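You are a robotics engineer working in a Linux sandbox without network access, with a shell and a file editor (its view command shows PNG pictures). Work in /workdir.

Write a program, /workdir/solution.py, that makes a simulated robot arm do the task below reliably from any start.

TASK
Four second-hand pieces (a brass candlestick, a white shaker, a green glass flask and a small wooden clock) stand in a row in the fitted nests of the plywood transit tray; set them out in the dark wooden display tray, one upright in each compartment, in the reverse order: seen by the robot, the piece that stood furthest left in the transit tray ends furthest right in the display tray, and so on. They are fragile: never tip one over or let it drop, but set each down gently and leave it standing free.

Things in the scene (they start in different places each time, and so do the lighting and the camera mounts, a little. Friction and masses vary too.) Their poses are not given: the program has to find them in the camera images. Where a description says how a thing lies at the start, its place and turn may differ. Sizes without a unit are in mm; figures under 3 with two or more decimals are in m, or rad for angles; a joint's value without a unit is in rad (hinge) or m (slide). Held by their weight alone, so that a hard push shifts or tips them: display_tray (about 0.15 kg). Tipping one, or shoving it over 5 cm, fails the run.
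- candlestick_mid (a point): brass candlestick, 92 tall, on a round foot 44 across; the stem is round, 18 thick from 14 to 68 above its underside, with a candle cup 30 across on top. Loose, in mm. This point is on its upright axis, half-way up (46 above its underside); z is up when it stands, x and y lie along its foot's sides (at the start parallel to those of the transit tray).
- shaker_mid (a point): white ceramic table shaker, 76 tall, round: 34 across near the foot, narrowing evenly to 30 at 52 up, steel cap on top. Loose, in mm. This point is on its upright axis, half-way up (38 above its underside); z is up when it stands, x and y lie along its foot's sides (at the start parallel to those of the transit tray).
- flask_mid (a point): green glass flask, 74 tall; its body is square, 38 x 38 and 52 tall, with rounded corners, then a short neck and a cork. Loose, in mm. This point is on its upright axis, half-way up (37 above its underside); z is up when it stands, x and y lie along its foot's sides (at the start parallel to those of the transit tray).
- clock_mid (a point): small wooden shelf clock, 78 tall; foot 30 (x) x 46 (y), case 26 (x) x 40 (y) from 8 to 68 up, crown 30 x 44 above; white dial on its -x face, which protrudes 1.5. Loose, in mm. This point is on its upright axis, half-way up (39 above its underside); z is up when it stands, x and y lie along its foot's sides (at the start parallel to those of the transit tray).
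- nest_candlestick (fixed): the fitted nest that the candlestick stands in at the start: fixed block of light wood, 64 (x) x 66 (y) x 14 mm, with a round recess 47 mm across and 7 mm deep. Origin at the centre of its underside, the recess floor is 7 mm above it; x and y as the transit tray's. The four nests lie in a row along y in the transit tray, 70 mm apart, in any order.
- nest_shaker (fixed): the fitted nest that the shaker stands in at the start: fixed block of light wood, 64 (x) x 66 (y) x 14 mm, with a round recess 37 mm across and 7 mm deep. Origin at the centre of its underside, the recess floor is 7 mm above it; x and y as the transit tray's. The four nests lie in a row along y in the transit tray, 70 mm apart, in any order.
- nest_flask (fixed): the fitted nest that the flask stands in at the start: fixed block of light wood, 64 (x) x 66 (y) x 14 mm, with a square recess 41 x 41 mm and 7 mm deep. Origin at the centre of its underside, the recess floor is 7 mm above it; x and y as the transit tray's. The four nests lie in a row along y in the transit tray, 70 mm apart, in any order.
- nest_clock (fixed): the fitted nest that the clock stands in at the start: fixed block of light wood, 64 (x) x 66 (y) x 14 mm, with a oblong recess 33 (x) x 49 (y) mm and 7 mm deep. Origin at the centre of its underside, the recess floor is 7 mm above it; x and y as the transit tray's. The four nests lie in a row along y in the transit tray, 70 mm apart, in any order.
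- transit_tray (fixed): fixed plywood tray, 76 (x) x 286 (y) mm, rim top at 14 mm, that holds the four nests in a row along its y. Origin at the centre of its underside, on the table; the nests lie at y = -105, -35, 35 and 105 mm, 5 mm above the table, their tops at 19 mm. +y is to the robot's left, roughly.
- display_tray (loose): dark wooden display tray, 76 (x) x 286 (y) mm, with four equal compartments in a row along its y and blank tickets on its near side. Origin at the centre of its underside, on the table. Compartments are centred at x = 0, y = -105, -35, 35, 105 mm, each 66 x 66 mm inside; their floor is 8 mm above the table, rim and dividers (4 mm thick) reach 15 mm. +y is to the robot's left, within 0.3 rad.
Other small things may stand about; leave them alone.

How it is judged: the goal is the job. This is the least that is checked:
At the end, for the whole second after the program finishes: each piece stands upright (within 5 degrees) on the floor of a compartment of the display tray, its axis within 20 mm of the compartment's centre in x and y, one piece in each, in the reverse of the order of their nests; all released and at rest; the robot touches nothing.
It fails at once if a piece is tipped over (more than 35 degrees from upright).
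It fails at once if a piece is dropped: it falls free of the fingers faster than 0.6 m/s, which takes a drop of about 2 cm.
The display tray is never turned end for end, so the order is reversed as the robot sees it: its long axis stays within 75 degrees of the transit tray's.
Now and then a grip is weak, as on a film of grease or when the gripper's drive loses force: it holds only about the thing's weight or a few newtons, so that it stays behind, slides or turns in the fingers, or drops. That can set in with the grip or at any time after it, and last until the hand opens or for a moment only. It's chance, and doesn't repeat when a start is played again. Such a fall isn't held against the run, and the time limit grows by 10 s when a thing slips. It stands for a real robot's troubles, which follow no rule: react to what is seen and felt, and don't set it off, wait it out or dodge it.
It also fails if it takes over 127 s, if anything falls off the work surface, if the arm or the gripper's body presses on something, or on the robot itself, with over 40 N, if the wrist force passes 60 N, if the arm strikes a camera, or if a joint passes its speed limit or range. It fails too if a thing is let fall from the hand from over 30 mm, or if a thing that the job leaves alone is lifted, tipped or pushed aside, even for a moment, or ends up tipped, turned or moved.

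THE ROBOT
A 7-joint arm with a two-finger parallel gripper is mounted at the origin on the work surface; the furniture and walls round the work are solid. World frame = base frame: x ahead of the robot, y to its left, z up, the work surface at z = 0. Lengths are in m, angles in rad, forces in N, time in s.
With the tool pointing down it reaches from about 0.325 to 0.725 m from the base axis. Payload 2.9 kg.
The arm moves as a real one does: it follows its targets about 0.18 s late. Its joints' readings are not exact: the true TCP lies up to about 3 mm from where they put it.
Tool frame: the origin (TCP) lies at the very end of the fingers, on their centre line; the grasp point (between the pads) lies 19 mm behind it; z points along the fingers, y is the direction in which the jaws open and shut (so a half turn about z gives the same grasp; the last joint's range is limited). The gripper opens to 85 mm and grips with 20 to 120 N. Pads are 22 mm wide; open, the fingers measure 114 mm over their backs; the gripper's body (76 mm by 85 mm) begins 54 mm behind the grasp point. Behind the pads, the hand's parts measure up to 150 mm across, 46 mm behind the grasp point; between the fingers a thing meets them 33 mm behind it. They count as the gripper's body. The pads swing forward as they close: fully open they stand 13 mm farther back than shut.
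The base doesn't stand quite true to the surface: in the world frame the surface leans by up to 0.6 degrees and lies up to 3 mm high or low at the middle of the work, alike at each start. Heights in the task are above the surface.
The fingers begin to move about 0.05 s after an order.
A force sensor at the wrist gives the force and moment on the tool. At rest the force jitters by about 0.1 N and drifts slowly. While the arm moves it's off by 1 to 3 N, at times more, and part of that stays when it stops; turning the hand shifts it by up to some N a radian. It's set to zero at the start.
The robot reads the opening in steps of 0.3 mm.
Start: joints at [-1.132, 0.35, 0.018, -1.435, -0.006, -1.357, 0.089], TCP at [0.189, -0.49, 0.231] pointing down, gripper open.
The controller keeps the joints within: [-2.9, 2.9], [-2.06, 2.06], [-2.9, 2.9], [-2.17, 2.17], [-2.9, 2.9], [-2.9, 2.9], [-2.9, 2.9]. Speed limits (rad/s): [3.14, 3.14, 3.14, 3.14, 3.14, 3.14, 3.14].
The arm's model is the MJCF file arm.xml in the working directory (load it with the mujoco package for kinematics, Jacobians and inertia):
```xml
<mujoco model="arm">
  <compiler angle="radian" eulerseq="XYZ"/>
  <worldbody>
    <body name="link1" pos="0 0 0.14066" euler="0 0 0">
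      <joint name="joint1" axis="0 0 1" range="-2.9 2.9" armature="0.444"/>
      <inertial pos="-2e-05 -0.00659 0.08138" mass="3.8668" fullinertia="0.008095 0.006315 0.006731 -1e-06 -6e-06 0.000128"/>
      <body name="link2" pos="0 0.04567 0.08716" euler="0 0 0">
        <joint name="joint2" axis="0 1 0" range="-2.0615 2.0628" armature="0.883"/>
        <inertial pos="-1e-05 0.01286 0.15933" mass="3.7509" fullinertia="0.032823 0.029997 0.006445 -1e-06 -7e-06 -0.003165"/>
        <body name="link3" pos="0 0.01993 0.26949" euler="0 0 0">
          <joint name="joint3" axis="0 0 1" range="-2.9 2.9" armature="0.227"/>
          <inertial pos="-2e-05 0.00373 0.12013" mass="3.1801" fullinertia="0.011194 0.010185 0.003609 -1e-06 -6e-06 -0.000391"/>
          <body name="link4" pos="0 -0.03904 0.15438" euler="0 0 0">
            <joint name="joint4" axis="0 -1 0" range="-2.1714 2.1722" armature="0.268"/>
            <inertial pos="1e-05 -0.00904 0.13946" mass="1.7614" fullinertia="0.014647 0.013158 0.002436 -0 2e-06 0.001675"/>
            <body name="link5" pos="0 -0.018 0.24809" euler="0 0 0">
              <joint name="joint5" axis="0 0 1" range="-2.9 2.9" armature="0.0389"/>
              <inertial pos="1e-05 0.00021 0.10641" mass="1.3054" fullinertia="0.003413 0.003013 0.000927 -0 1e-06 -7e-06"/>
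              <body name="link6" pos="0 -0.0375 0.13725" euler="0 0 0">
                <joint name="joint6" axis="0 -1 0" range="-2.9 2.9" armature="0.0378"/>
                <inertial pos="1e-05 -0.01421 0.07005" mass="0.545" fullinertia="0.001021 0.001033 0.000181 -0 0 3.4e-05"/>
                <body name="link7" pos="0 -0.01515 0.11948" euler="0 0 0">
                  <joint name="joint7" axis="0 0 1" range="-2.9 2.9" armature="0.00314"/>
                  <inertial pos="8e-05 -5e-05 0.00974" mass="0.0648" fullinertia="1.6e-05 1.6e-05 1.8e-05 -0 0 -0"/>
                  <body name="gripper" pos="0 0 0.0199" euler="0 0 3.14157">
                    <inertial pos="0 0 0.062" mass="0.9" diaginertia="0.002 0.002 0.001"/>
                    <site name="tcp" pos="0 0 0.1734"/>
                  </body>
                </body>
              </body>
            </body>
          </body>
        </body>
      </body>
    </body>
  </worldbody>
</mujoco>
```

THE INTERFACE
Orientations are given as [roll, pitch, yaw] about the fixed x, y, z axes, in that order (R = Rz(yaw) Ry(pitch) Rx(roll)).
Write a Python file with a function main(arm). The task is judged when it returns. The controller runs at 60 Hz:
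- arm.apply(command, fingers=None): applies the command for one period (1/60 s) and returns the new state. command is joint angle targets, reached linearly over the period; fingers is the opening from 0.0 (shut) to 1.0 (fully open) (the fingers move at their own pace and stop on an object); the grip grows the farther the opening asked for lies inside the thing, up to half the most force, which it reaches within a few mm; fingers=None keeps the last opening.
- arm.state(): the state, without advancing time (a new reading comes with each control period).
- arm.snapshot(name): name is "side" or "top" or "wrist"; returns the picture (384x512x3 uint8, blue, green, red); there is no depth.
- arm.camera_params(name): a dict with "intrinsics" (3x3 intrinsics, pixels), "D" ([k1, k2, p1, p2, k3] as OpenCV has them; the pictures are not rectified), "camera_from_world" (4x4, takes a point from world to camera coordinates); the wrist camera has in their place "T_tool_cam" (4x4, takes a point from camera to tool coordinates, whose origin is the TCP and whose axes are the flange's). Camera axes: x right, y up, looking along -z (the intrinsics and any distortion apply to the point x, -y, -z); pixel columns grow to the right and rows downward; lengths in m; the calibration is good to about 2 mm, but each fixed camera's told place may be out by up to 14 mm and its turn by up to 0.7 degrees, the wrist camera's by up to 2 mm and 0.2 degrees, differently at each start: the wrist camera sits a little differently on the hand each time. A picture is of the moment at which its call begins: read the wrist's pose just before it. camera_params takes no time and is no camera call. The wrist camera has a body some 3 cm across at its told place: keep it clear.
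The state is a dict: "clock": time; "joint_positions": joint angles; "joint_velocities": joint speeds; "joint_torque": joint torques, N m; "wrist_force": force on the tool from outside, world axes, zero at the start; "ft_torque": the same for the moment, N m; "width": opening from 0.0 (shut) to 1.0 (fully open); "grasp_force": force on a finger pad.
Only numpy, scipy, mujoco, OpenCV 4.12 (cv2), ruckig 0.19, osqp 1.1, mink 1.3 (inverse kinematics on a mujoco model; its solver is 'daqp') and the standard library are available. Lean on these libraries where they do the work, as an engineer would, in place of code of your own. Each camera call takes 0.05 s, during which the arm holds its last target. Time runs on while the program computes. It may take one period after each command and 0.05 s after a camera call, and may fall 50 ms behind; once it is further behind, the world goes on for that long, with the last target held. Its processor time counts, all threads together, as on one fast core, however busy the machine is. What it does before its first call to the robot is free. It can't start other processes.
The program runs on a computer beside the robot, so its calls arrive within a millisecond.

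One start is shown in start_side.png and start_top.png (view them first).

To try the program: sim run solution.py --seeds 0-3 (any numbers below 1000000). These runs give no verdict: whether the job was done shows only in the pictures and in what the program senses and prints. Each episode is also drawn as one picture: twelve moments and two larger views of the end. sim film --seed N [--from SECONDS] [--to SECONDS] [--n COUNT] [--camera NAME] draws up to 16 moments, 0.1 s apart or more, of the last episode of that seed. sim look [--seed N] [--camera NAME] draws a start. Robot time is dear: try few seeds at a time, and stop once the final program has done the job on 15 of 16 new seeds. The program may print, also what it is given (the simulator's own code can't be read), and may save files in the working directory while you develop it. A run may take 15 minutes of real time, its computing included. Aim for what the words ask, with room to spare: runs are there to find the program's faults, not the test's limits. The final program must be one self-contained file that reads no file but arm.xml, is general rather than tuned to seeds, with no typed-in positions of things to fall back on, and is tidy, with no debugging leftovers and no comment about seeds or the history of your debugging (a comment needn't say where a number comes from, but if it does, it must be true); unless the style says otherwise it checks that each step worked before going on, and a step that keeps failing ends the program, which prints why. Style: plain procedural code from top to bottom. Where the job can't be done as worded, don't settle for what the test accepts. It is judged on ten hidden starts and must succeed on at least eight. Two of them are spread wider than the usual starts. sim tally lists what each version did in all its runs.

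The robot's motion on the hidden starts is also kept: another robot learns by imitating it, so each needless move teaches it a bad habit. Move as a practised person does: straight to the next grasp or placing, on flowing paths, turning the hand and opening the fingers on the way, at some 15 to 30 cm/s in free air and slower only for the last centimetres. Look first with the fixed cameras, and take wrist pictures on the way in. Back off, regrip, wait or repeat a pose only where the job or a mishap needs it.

View /workdir/start_side.png

View /workdir/start_top.png

```bash
cd /workdir; ls -la; sim --help; sim run --help; sim look --help; sim film --help; nproc; python -V; pip list 2>/dev/null
```

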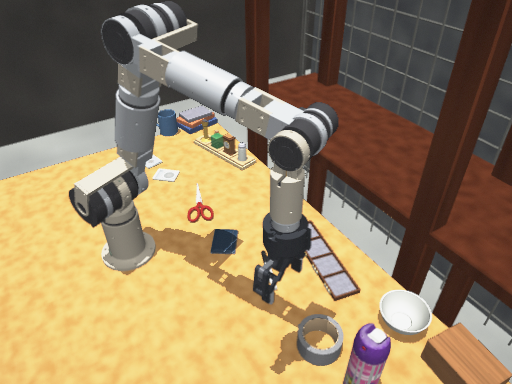

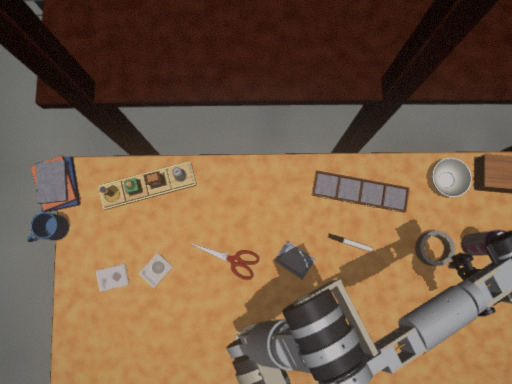

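```text
total 596
drwxr-xr-x  3 agent agent   4096 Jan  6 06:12 .
drwxr-xr-x 23 root  root    4096 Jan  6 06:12 ..
-rw-r--r--  1 agent agent   2418 Jan  1  1970 arm.xml
drwxr-xr-x  2 agent agent   4096 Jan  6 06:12 pics
-rw-r--r--  1 agent agent 281215 Jan  1  1970 start_side.png
-rw-r--r--  1 agent agent 310207 Jan  1  1970 start_top.png
usage: sim [-h] {run,look,film,tally} ...

positional arguments:
  {run,look,film,tally}

options:
  -h, --help            show this help message and exit
usage: sim run [-h] [--seeds SEEDS] [--film] program

positional arguments:
  program

options:
  -h, --help     show this help message and exit
  --seeds SEEDS
  --film
usage: sim look [-h] [--seed SEED] [--camera CAMERA]

options:
  -h, --help       show this help message and exit
  --seed SEED
  --camera CAMERA
usage: sim film [-h] [--seed SEED] [--from START] [--to STOP] [--n N]
                [--camera CAMERA]

options:
  -h, --help       show this help message and exit
  --seed SEED
  --from START
  --to STOP
  --n N
  --camera CAMERA
4
Python 3.13.15
```

```bash
cd /workdir; for s in 1 2 3 4 5 6 7 8; do sim look --seed $s --camera top; done; sim look --seed 1 --camera wrist; sim look --seed 1; ls pics
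```

```text
picture: /workdir/pics/look_1.png
picture: /workdir/pics/look_2.png
picture: /workdir/pics/look_3.png
picture: /workdir/pics/look_4.png
picture: /workdir/pics/look_5.png
picture: /workdir/pics/look_6.png
picture: /workdir/pics/look_7.png
picture: /workdir/pics/look_8.png
picture: /workdir/pics/look_9.png
picture: /workdir/pics/look_10.png
look_1.png
look_10.png
look_2.png
look_3.png
look_4.png
look_5.png
look_6.png
look_7.png
look_8.png
look_9.png
```

```bash
cd /workdir; python -c "
import cv2,numpy as np
ims=[cv2.imread(f'pics/look_{i}.png') for i in range(1,11)]
print([i.shape for i in ims])
cv2.imwrite('m.png',np.vstack([np.hstack(ims[i*3:i*3+3]) for i in range(3)]))
"
```

View /workdir/m.png

View /workdir/pics/look_10.png

```text
[(384, 512, 3), (384, 512, 3), (384, 512, 3), (384, 512, 3), (384, 512, 3), (384, 512, 3), (384, 512, 3), (384, 512, 3), (384, 512, 3), (384, 512, 3)]
```

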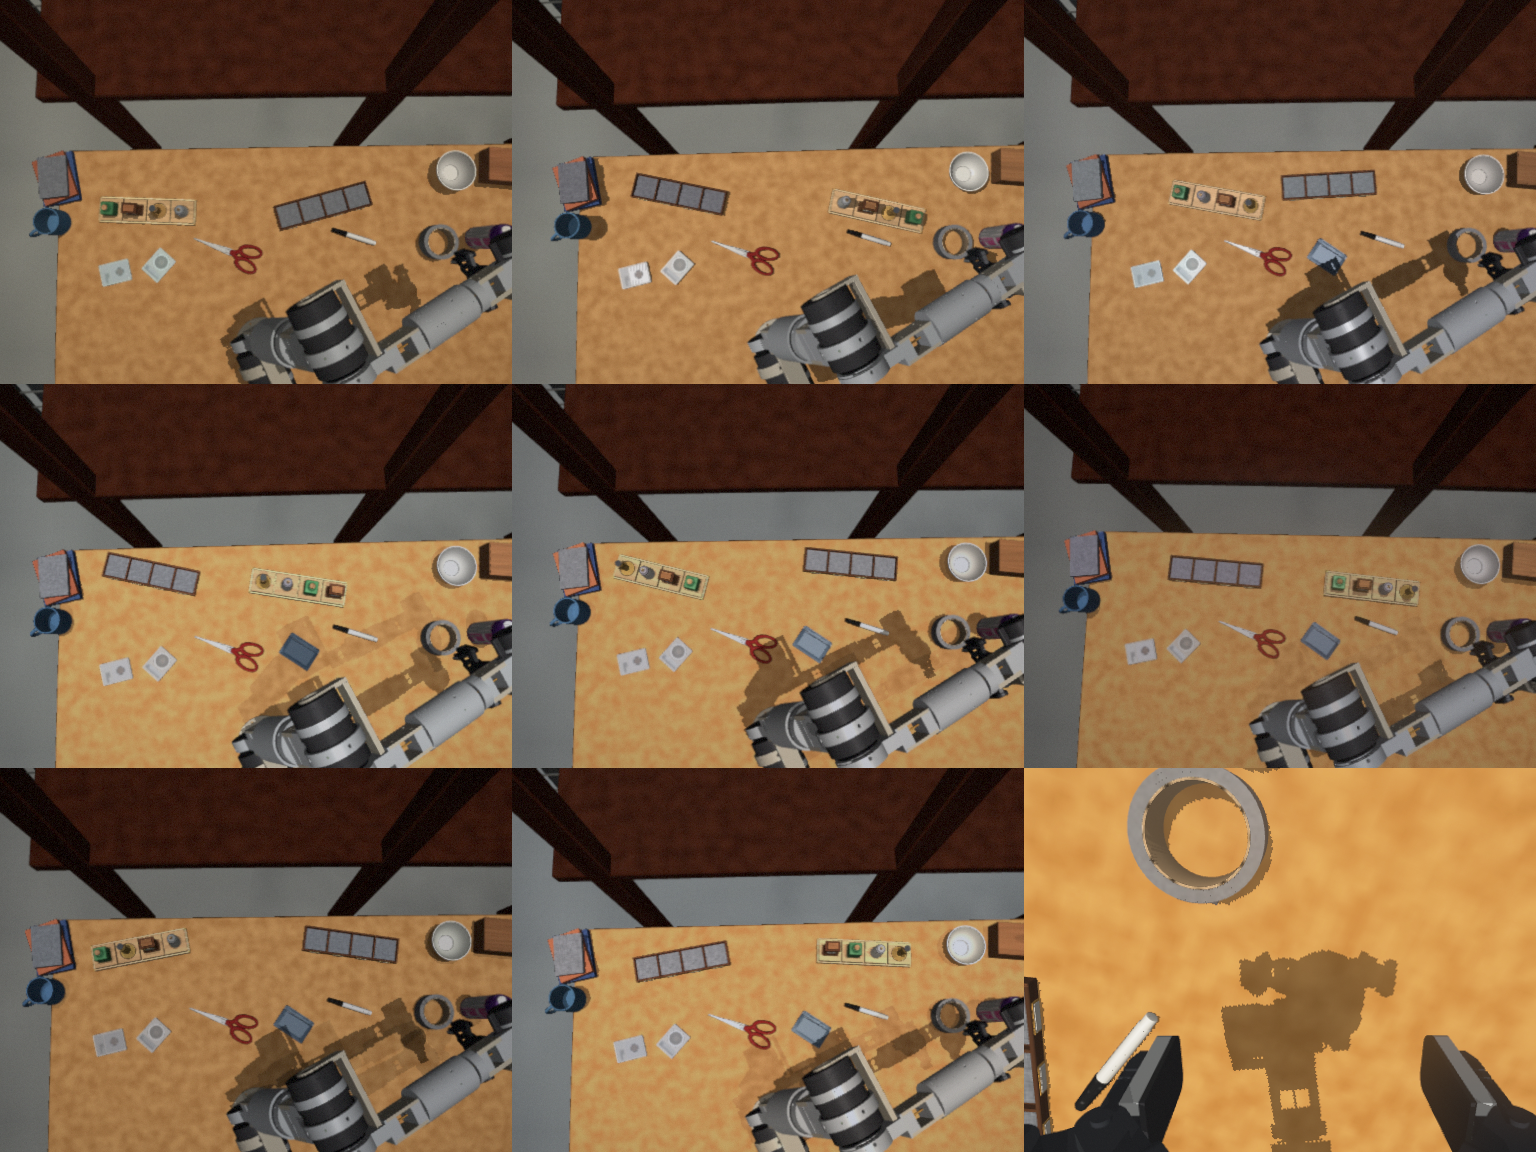

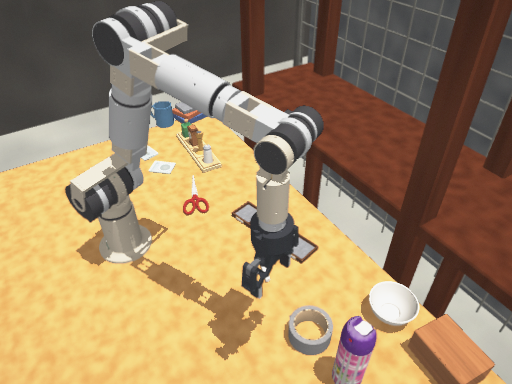

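```bash
cd /workdir; mkdir -p dev; cat > dev/probe.py <<'E'
import numpy as np, pickle, time, os
def main(arm):
    d={n:(arm.snapshot(n),arm.camera_params(n)) for n in ("top","side","wrist")}
    d['state']=arm.state()
    k=len([f for f in os.listdir('/workdir/dev') if f.startswith('start_')])
    pickle.dump(d,open(f'/workdir/dev/start_{k}.pkl','wb'))
    np.set_printoptions(precision=4,suppress=True)
    if k<2:
        for n in ("top","side","wrist"): print(n,d[n][1])
        print(d['state'])
E
sim run dev/probe.py --seeds 0-1; ls dev . pics
```

```text
seed 0: ran (1.45 s)
  peaks (forces smoothed over 0.04 s; joint_speed as a share of its limit): {'wrist_N': 0.94, 'joint_speed': 0.0}
  printed:
    top {'intrinsics': array([[459.352 ,   0.    , 260.9552],
           [  0.    , 459.352 , 191.4748],
           [  0.    ,   0.    ,   1.    ]]), 'D': array([-0.0551,  0.    ,  0.    ,  0.    ,  0.    ]), 'camera_from_world': array([[-0.0031, -1.    ,  0.0017,  0.0202],
           [ 0.9898, -0.0028,  0.1425, -0.4717],
           [-0.1425,  0.0021,  0.9898, -1.3148],
           [ 0.    ,  0.    ,  0.    ,  1.    ]])}
    side {'intrinsics': array([[400.1147,   0.    , 255.2629],
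           [  0.    , 400.1147, 182.5021],
           [  0.    ,   0.    ,   1.    ]]), 'D': array([-0.0438,  0.    ,  0.    ,  0.    ,  0.    ]), 'camera_from_world': array([[ 0.8443, -0.5351, -0.0287, -0.3741],
           [ 0.3423,  0.4973,  0.7972, -0.1959],
           [-0.4124, -0.6829,  0.603 , -1.1691],
           [ 0.    ,  0.    ,  0.    ,  1.    ]])}
    wrist {'intrinsics': array([[417.2606,   0.    , 261.6311],
           [  0.    , 417.2606, 181.9258],
           [  0.    ,   0.    ,   1.    ]]), 'D': array([0.0466, 0.    , 0.    , 0.    , 0.    ]), 'T_tool_cam': array([[-0.0012,  0.9455,  0.3257,  0.0842],
           [ 1.    ,  0.0009,  0.0009, -0.007 ],
           [ 0.0005,  0.3257, -0.9455, -0.1435],
           [ 0.    ,  0.    ,  0.    ,  1.    ]])}
    {'clock': 0.15, 'joint_positions': array([-1.1362,  0.3545,  0.0222, -1.4412, -0.0012, -1.356 ,  0.0903]), 'joint_velocities': array([-0.0038, -0.006 , -0.0003,  0.0001,  0.0006, -0.0013,  0.0025]), 'joint_torque': array([  0.0756, -23.3252,  -1.0606,  12.2554,  -1.084 ,  -0.0174,
             0.0041]), 'wrist_force': array([-0.1362, -0.0022,  1.2012]), 'ft_torque': array([-0.0144, -0.0089,  0.0081]), 'grasp_force': 0.0, 'width': 0.9999999999999999}
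seed 1: ran (1.45 s)
  peaks (forces smoothed over 0.04 s; joint_speed as a share of its limit): {'wrist_N': 0.94, 'joint_speed': 0.0}
  printed:
    top {'intrinsics': array([[459.352 ,   0.    , 260.9552],
           [  0.    , 459.352 , 191.4748],
           [  0.    ,   0.    ,   1.    ]]), 'D': array([-0.0551,  0.    ,  0.    ,  0.    ,  0.    ]), 'camera_from_world': array([[-0.0189, -0.9998, -0.0007,  0.02  ],
           [ 0.9927, -0.0188,  0.1189, -0.4286],
           [-0.1189,  0.0016,  0.9929, -1.3162],
           [ 0.    ,  0.    ,  0.    ,  1.    ]])}
    side {'intrinsics': array([[400.1147,   0.    , 255.2629],
           [  0.    , 400.1147, 182.5021],
           [  0.    ,   0.    ,   1.    ]]), 'D': array([-0.0438,  0.    ,  0.    ,  0.    ,  0.    ]), 'camera_from_world': array([[ 0.8504, -0.5259, -0.0129, -0.3913],
           [ 0.3405,  0.5314,  0.7757, -0.174 ],
           [-0.4011, -0.6641,  0.631 , -1.1801],
           [ 0.    ,  0.    ,  0.    ,  1.    ]])}
    wrist {'intrinsics': array([[417.2606,   0.    , 261.6311],
           [  0.    , 417.2606, 181.9258],
           [  0.    ,   0.    ,   1.    ]]), 'D': array([0.0466, 0.    , 0.    , 0.    , 0.    ]), 'T_tool_cam': array([[-0.0012,  0.9455,  0.3257,  0.0842],
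           [ 1.    ,  0.0009,  0.0009, -0.007 ],
           [ 0.0005,  0.3257, -0.9455, -0.1435],
           [ 0.    ,  0.    ,  0.    ,  1.    ]])}
    {'clock': 0.15, 'joint_positions': array([-1.1362,  0.3545,  0.0222, -1.4412, -0.0012, -1.356 ,  0.0903]), 'joint_velocities': array([-0.0019, -0.0041,  0.0007,  0.0062, -0.003 ,  0.0055,  0.0007]), 'joint_torque': array([  0.0811, -23.3188,  -1.0617,  12.2664,  -1.0862,  -0.0254,
            -0.0011]), 'wrist_force': array([-0.2708,  0.0875,  1.2616]), 'ft_torque': array([-0.0159,  0.016 , -0.01  ]), 'grasp_force': 0.0, 'width': 0.9999999999999999}
2 run
.:
arm.xml
dev
m.png
pics
start_side.png
start_top.png

dev:
probe.py
start_0.pkl
start_1.pkl

pics:
look_1.png
look_10.png
look_2.png
look_3.png
look_4.png
look_5.png
look_6.png
look_7.png
look_8.png
look_9.png
```

```bash
cd /workdir; cat > dev/a.py <<'E'
import numpy as np,cv2,pickle,mujoco
np.set_printoptions(precision=4,suppress=True)
m=mujoco.MjModel.from_xml_path('arm.xml');d=mujoco.MjData(m)
outs=[]
for k in range(2):
    D=pickle.load(open(f'dev/start_{k}.pkl','rb'))
    d.qpos[:]=D['state']['joint_positions'];mujoco.mj_kinematics(m,d);print(d.site_xpos,d.site_xmat.reshape(3,3))
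    im,p=D['top'];T=p['camera_from_world'];print(np.linalg.inv(T)[:3,3], np.linalg.inv(D['side'][1]['camera_from_world'])[:3,3])
    xs=np.arange(0.75,0.2,-0.001);ys=np.arange(0.7,-0.7,-0.001)
    X,Y=np.meshgrid(xs,ys,indexing='ij');P=np.stack([X,Y,0*X+.015],-1).reshape(-1,3)
    C=(P@T[:3,:3].T+T[:3,3])*[1,-1,-1]
    uv,_=cv2.projectPoints(C,np.zeros(3),np.zeros(3),p['intrinsics'],p['D'])
    uv=uv.reshape(X.shape+(2,)).astype('f4')
    o=cv2.remap(im,uv,None,cv2.INTER_CUBIC)
    for x in np.arange(.3,.71,.1): cv2.putText(o,'%.1f'%x,(0,int((.75-x)*1000)),0,.5,(255,255,255)); o[int((.75-x)*1000),::10]=255
    for y in np.arange(-.6,.61,.1): cv2.putText(o,'%.1f'%y,(int((.7-y)*1000),20),0,.5,(255,255,255));o[::10,int((.7-y)*1000)]=255
    outs.append(o)
cv2.imwrite('m.png',np.vstack(outs))
E
python dev/a.py
```

View /workdir/m.png

```text
[[ 0.1892 -0.4874  0.2259]] [[ 0.3574 -0.934   0.0014]
 [-0.9339 -0.3573  0.0118]
 [-0.0105 -0.0056 -0.9999]]
[0.2694 0.014  1.3578] [-0.0813 -0.897   0.8745]
[[ 0.1892 -0.4875  0.2259]] [[ 0.3574 -0.934   0.0014]
 [-0.9339 -0.3573  0.0118]
 [-0.0105 -0.0056 -0.9999]]
[0.2795 0.0216 1.3686] [-0.0992 -0.9012  0.8504]
```

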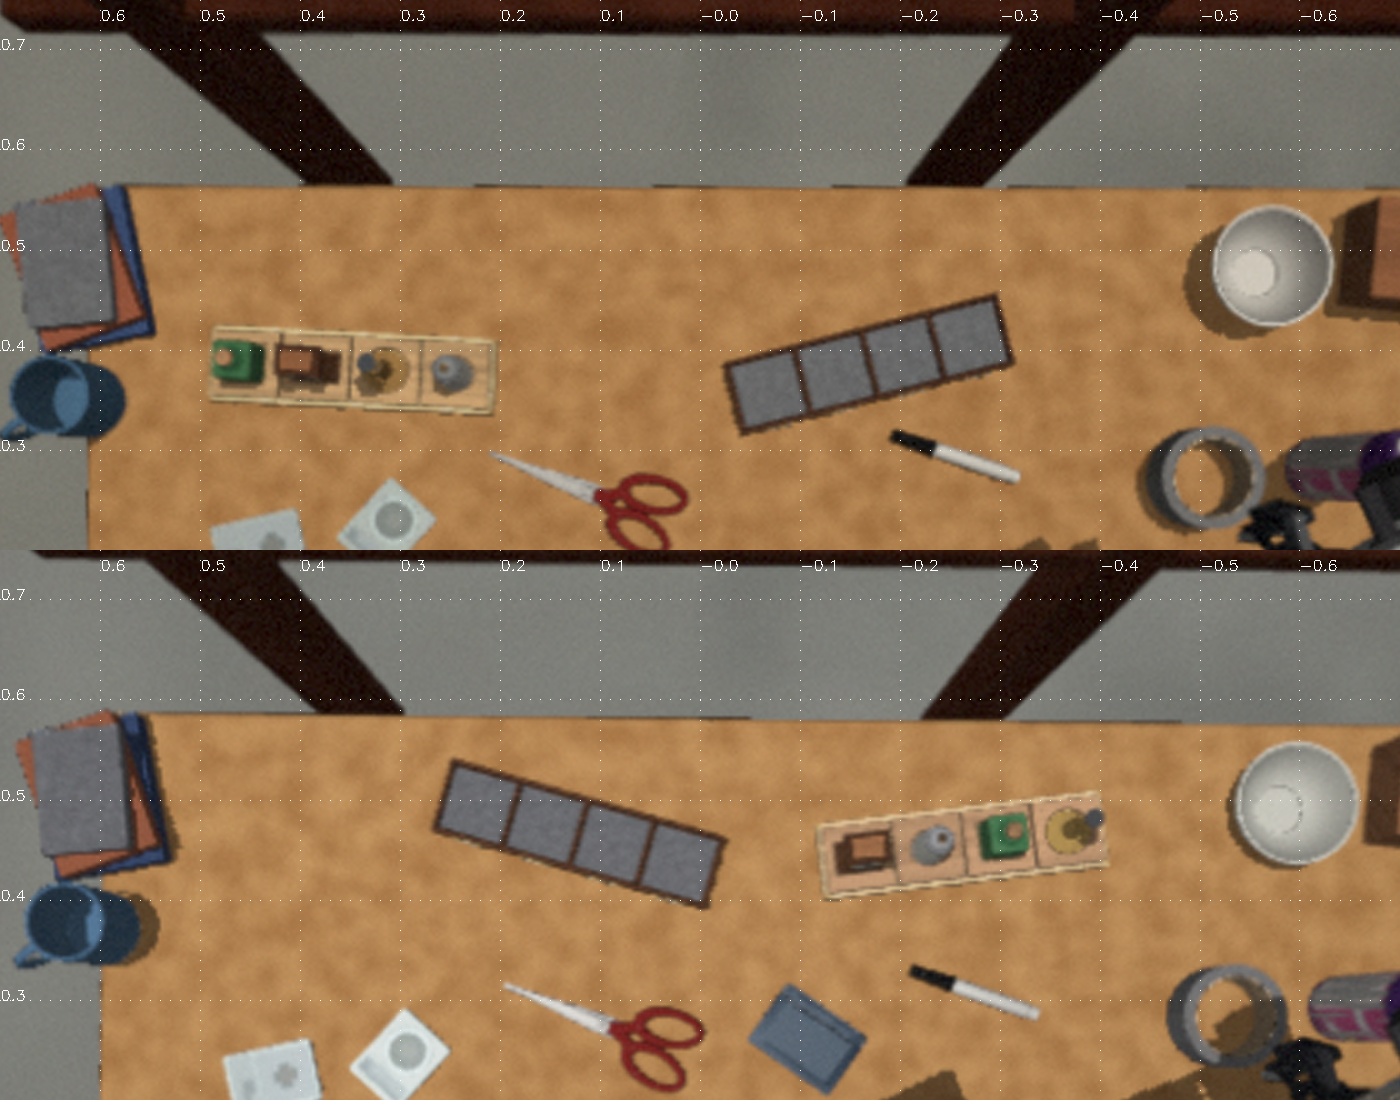

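```bash
cd /workdir; mkdir -p dev/top; for s in $(seq 100 139); do f=$(sim look --seed $s --camera top | awk '{print $2}'); mv $f dev/top/$s.png; done; python -c "
import cv2,numpy as np
ims=[cv2.imread(f'dev/top/{i}.png')[135:255,20:500] for i in range(100,140)]
cv2.imwrite('m.png',np.vstack([np.hstack(ims[i*4:i*4+4]) for i in range(10)]))
"; sim tally
```

View /workdir/m.png

```text
version 1, dev/probe.py: 2 runs, on seeds 0-1; peak wrist force 1 N, highest fall 0 mm, largest shift of a thing to be left alone 0 mm
The program as it stands hasn't run.
```

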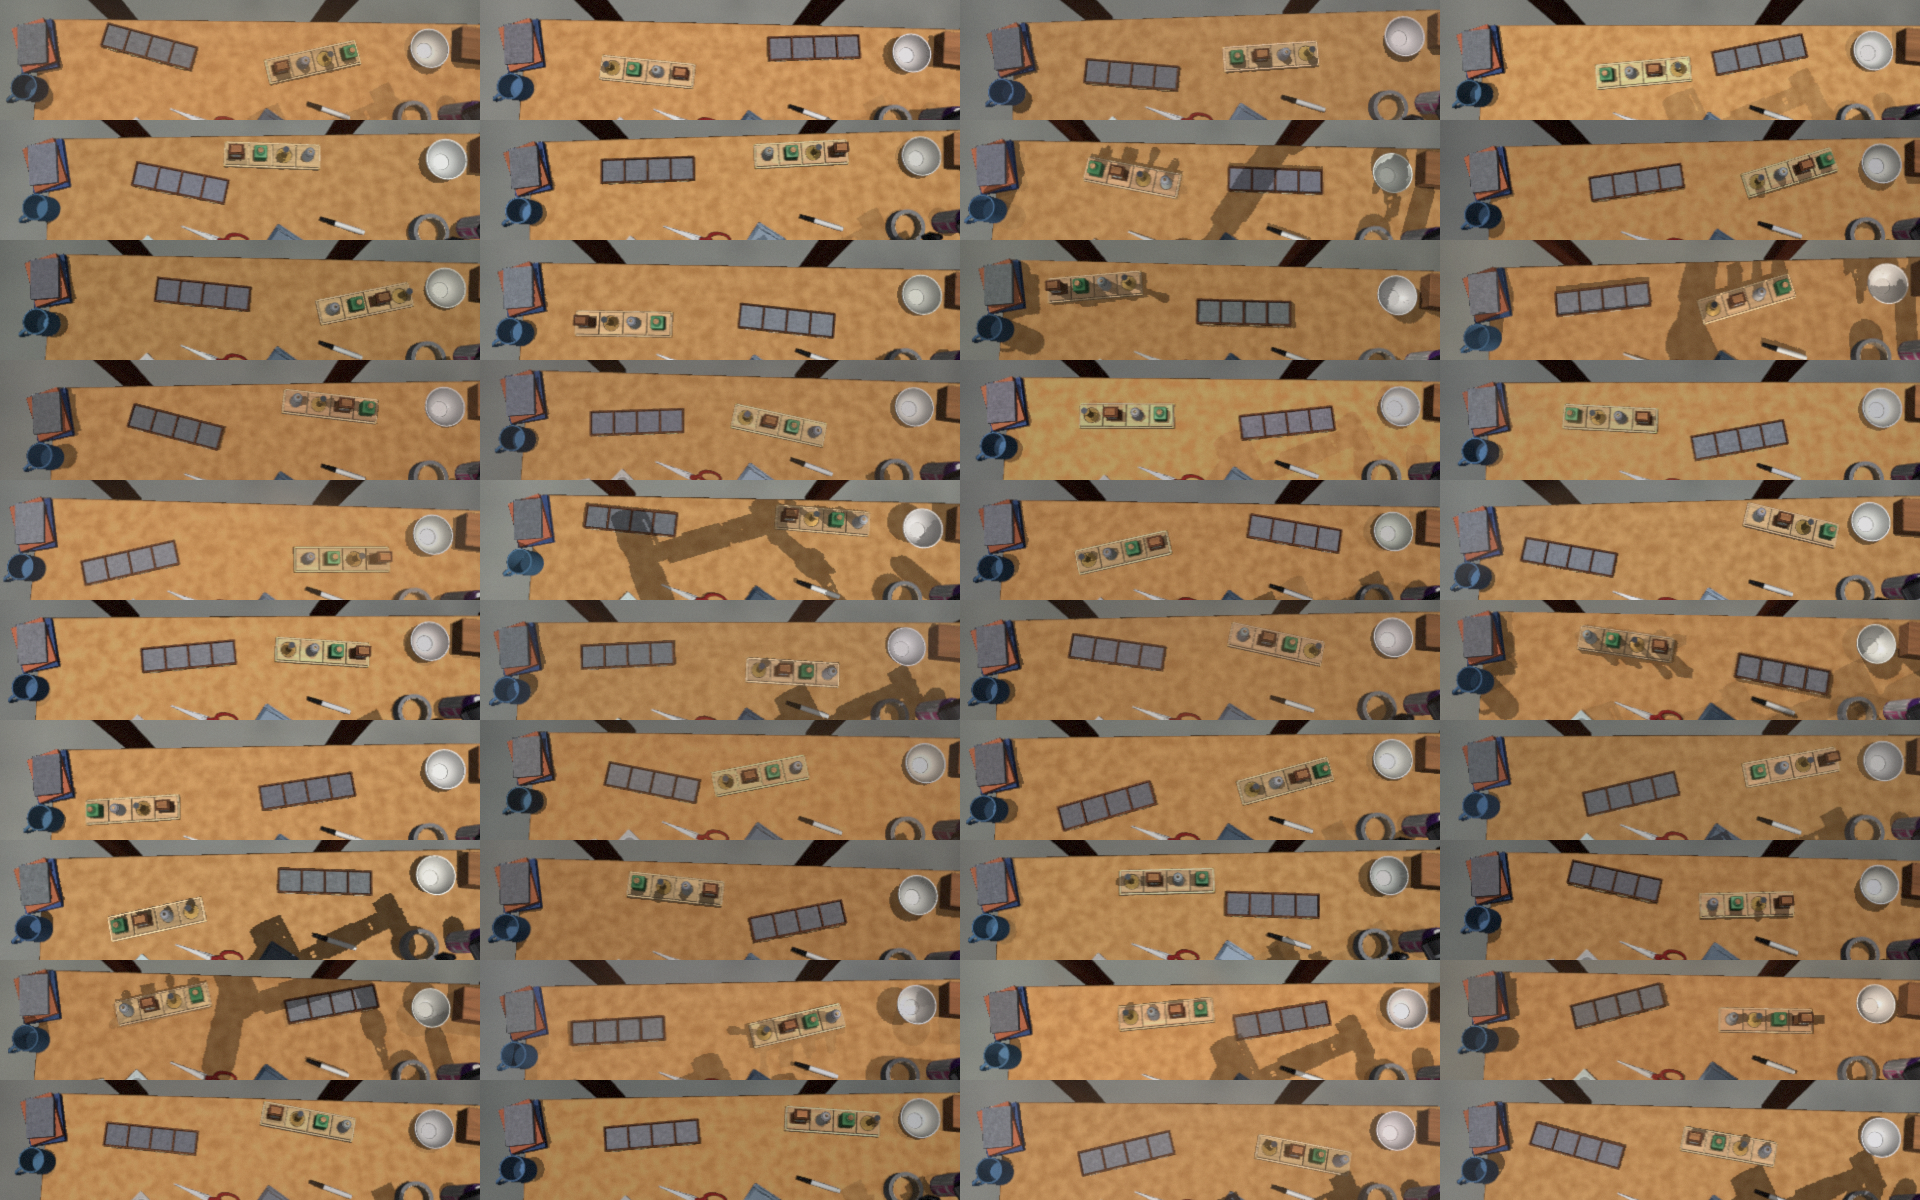

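```bash
cd /workdir; cat > dev/a.py <<'E'
import numpy as np,cv2,pickle
D=pickle.load(open('dev/start_0.pkl','rb'));p=D['top'][1];T=p['camera_from_world']
xs=np.arange(0.6,0.3,-0.002);ys=np.arange(0.55,-0.5,-0.002)
X,Y=np.meshgrid(xs,ys,indexing='ij');P=np.stack([X,Y,0*X+.015],-1).reshape(-1,3)
C=(P@T[:3,:3].T+T[:3,3])*[1,-1,-1]
uv=cv2.projectPoints(C,np.zeros(3),np.zeros(3),p['intrinsics'],p['D'])[0].reshape(X.shape+(2,)).astype('f4')
rows=[]
for s in (106,110,111,117,114,127,132,135):
    o=cv2.remap(cv2.imread(f'dev/top/{s}.png'),uv,None,cv2.INTER_LINEAR)
    L=np.log(o.astype('f4')+6);L-=np.median(L.reshape(-1,3),0)
    a=L[...,1]-L[...,2];b=L[...,0]-L[...,2]
    g=lambda v:cv2.cvtColor(np.clip(v,0,255).astype('u1'),cv2.COLOR_GRAY2BGR)
    rows.append(np.hstack([o,g(128+a*400),g(128+b*200)]))
cv2.imwrite('m.png',cv2.resize(np.vstack(rows),None,fx=1.25,fy=1.25))
E
python dev/a.py
```

View /workdir/m.png

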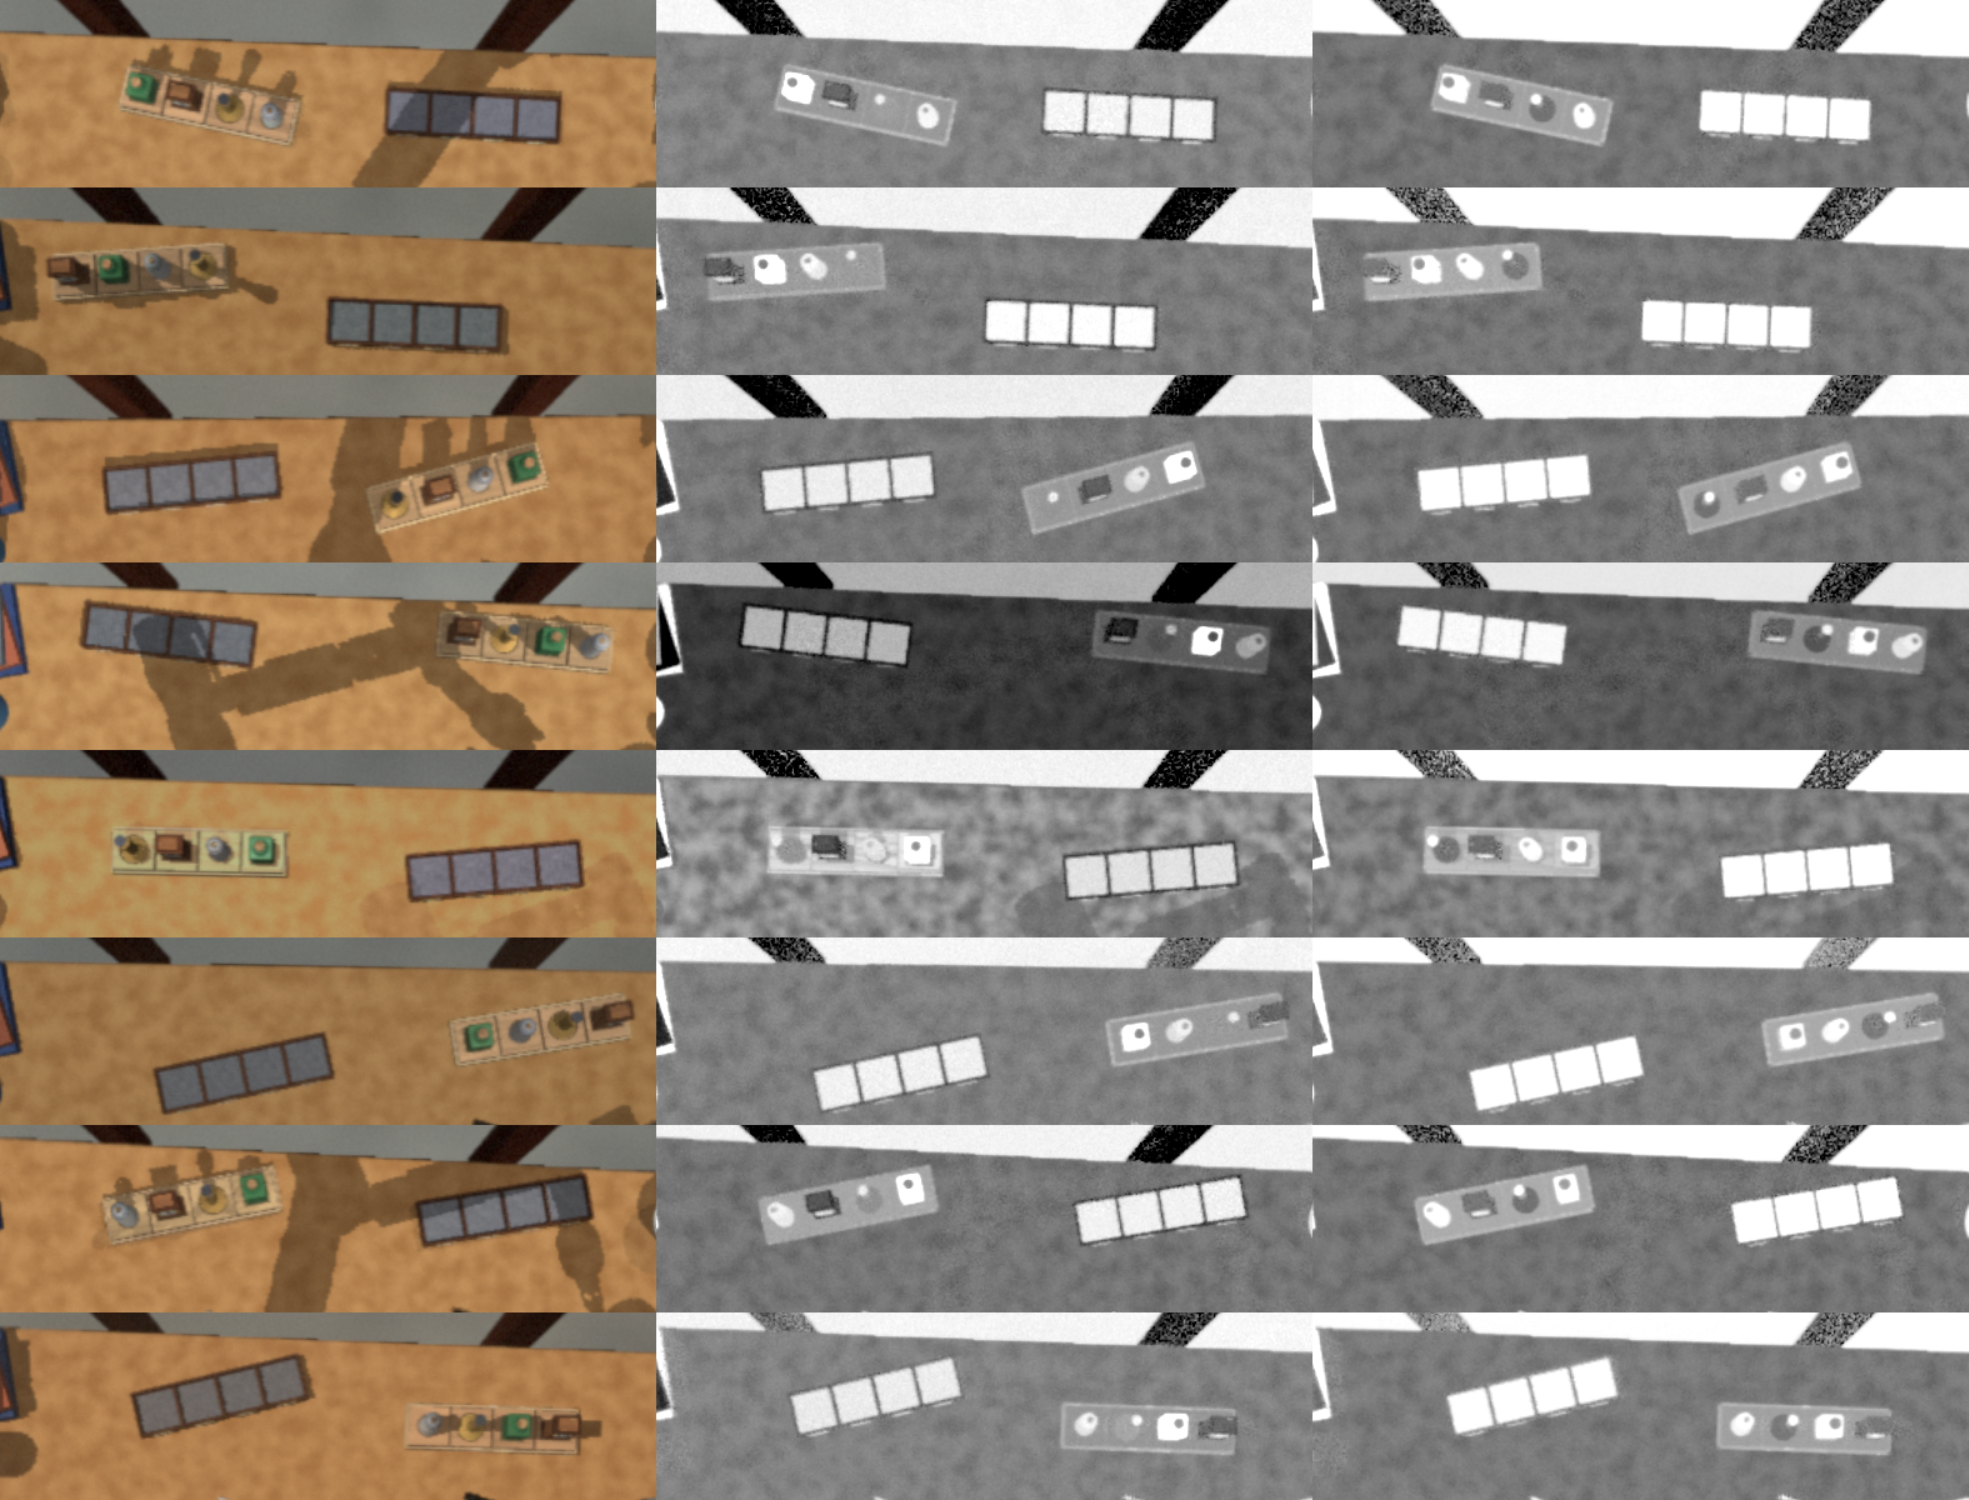

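```bash
cd /workdir; cat > dev/scout.py <<'E'
import numpy as np, pickle, mujoco, mink
from scipy.spatial.transform import Rotation as Rot
model=mujoco.MjModel.from_xml_path('arm.xml');data=mujoco.MjData(model)
cfg=mink.Configuration(model)
task=mink.FrameTask('tcp','site',1.0,1.0)
post=mink.PostureTask(model,[0,0,.01,0,.01,0,0]);post.set_target(np.zeros(7))
lim=[mink.ConfigurationLimit(model,min_distance_from_limits=0.06)]
def ik(p):
    R=Rot.from_euler('xyz',[np.pi,0,p[3]]).as_matrix()
    task.set_target(mink.SE3.from_rotation_and_translation(mink.SO3.from_matrix(R),np.array(p[:3])))
    for _ in range(2): cfg.integrate_inplace(mink.solve_ik(cfg,[task,post],1.0,'daqp',damping=1e-3,limits=lim),1.0)
    return cfg.q
def main(arm):
    s=arm.state();cfg.update(s['joint_positions']);data.qpos[:]=s['joint_positions'];mujoco.mj_kinematics(model,data)
    R=data.site_xmat.reshape(3,3);p=np.r_[data.site_xpos[0],np.arctan2(R[1,0],R[0,0])]
    log=[];pics=[];cam=arm.camera_params('wrist')
    def snap():
        s=arm.state();pics.append((s,arm.snapshot('wrist')))
    def go(g,T,f=None,mid=False):
        nonlocal p
        g=np.array(g);n=int(T*60)
        for i in range(1,n+1):
            u=i/n;c=p+(g-p)*(10*u**3-15*u**4+6*u**5);q=ik(c);s=arm.apply(q,f);log.append((c,q,s))
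            if mid and i in (n//2,int(n*.7)): snap()
        p=g
    h=-np.pi/2
    go([.39,-.27,.22,h+.27],1.5,mid=True);go(p,.4);snap()
    go([.37,.24,.2,h-.05],2.4,mid=True);go(p,.4);snap()
    go([.375,.24,.13,h-.05],.6,.65);go(p,.4);snap()
    go([.38,.38,.13,h-.05],.9,.35);go(p,.4);snap()
    go(p,.6,0.);snap()
    pickle.dump((cam,log,pics),open('/workdir/dev/scout.pkl','wb'))
E
sim run dev/scout.py --seeds 1; python -c "
import pickle,cv2,numpy as np
cam,log,pics=pickle.load(open('dev/scout.pkl','rb'))
ims=[p[1] for p in pics];print(len(ims))
cv2.imwrite('m.png',np.vstack([np.hstack(ims[i*3:i*3+3]) for i in range(3)]))
"
```

View /workdir/m.png

```text
seed 1: ran (9.35 s)
  peaks (forces smoothed over 0.04 s; joint_speed as a share of its limit): {'wrist_N': 2.46, 'joint_speed': 0.4}
seed 1 drawn, picture: /workdir/pics/film_3_1.png
1 run
9
```

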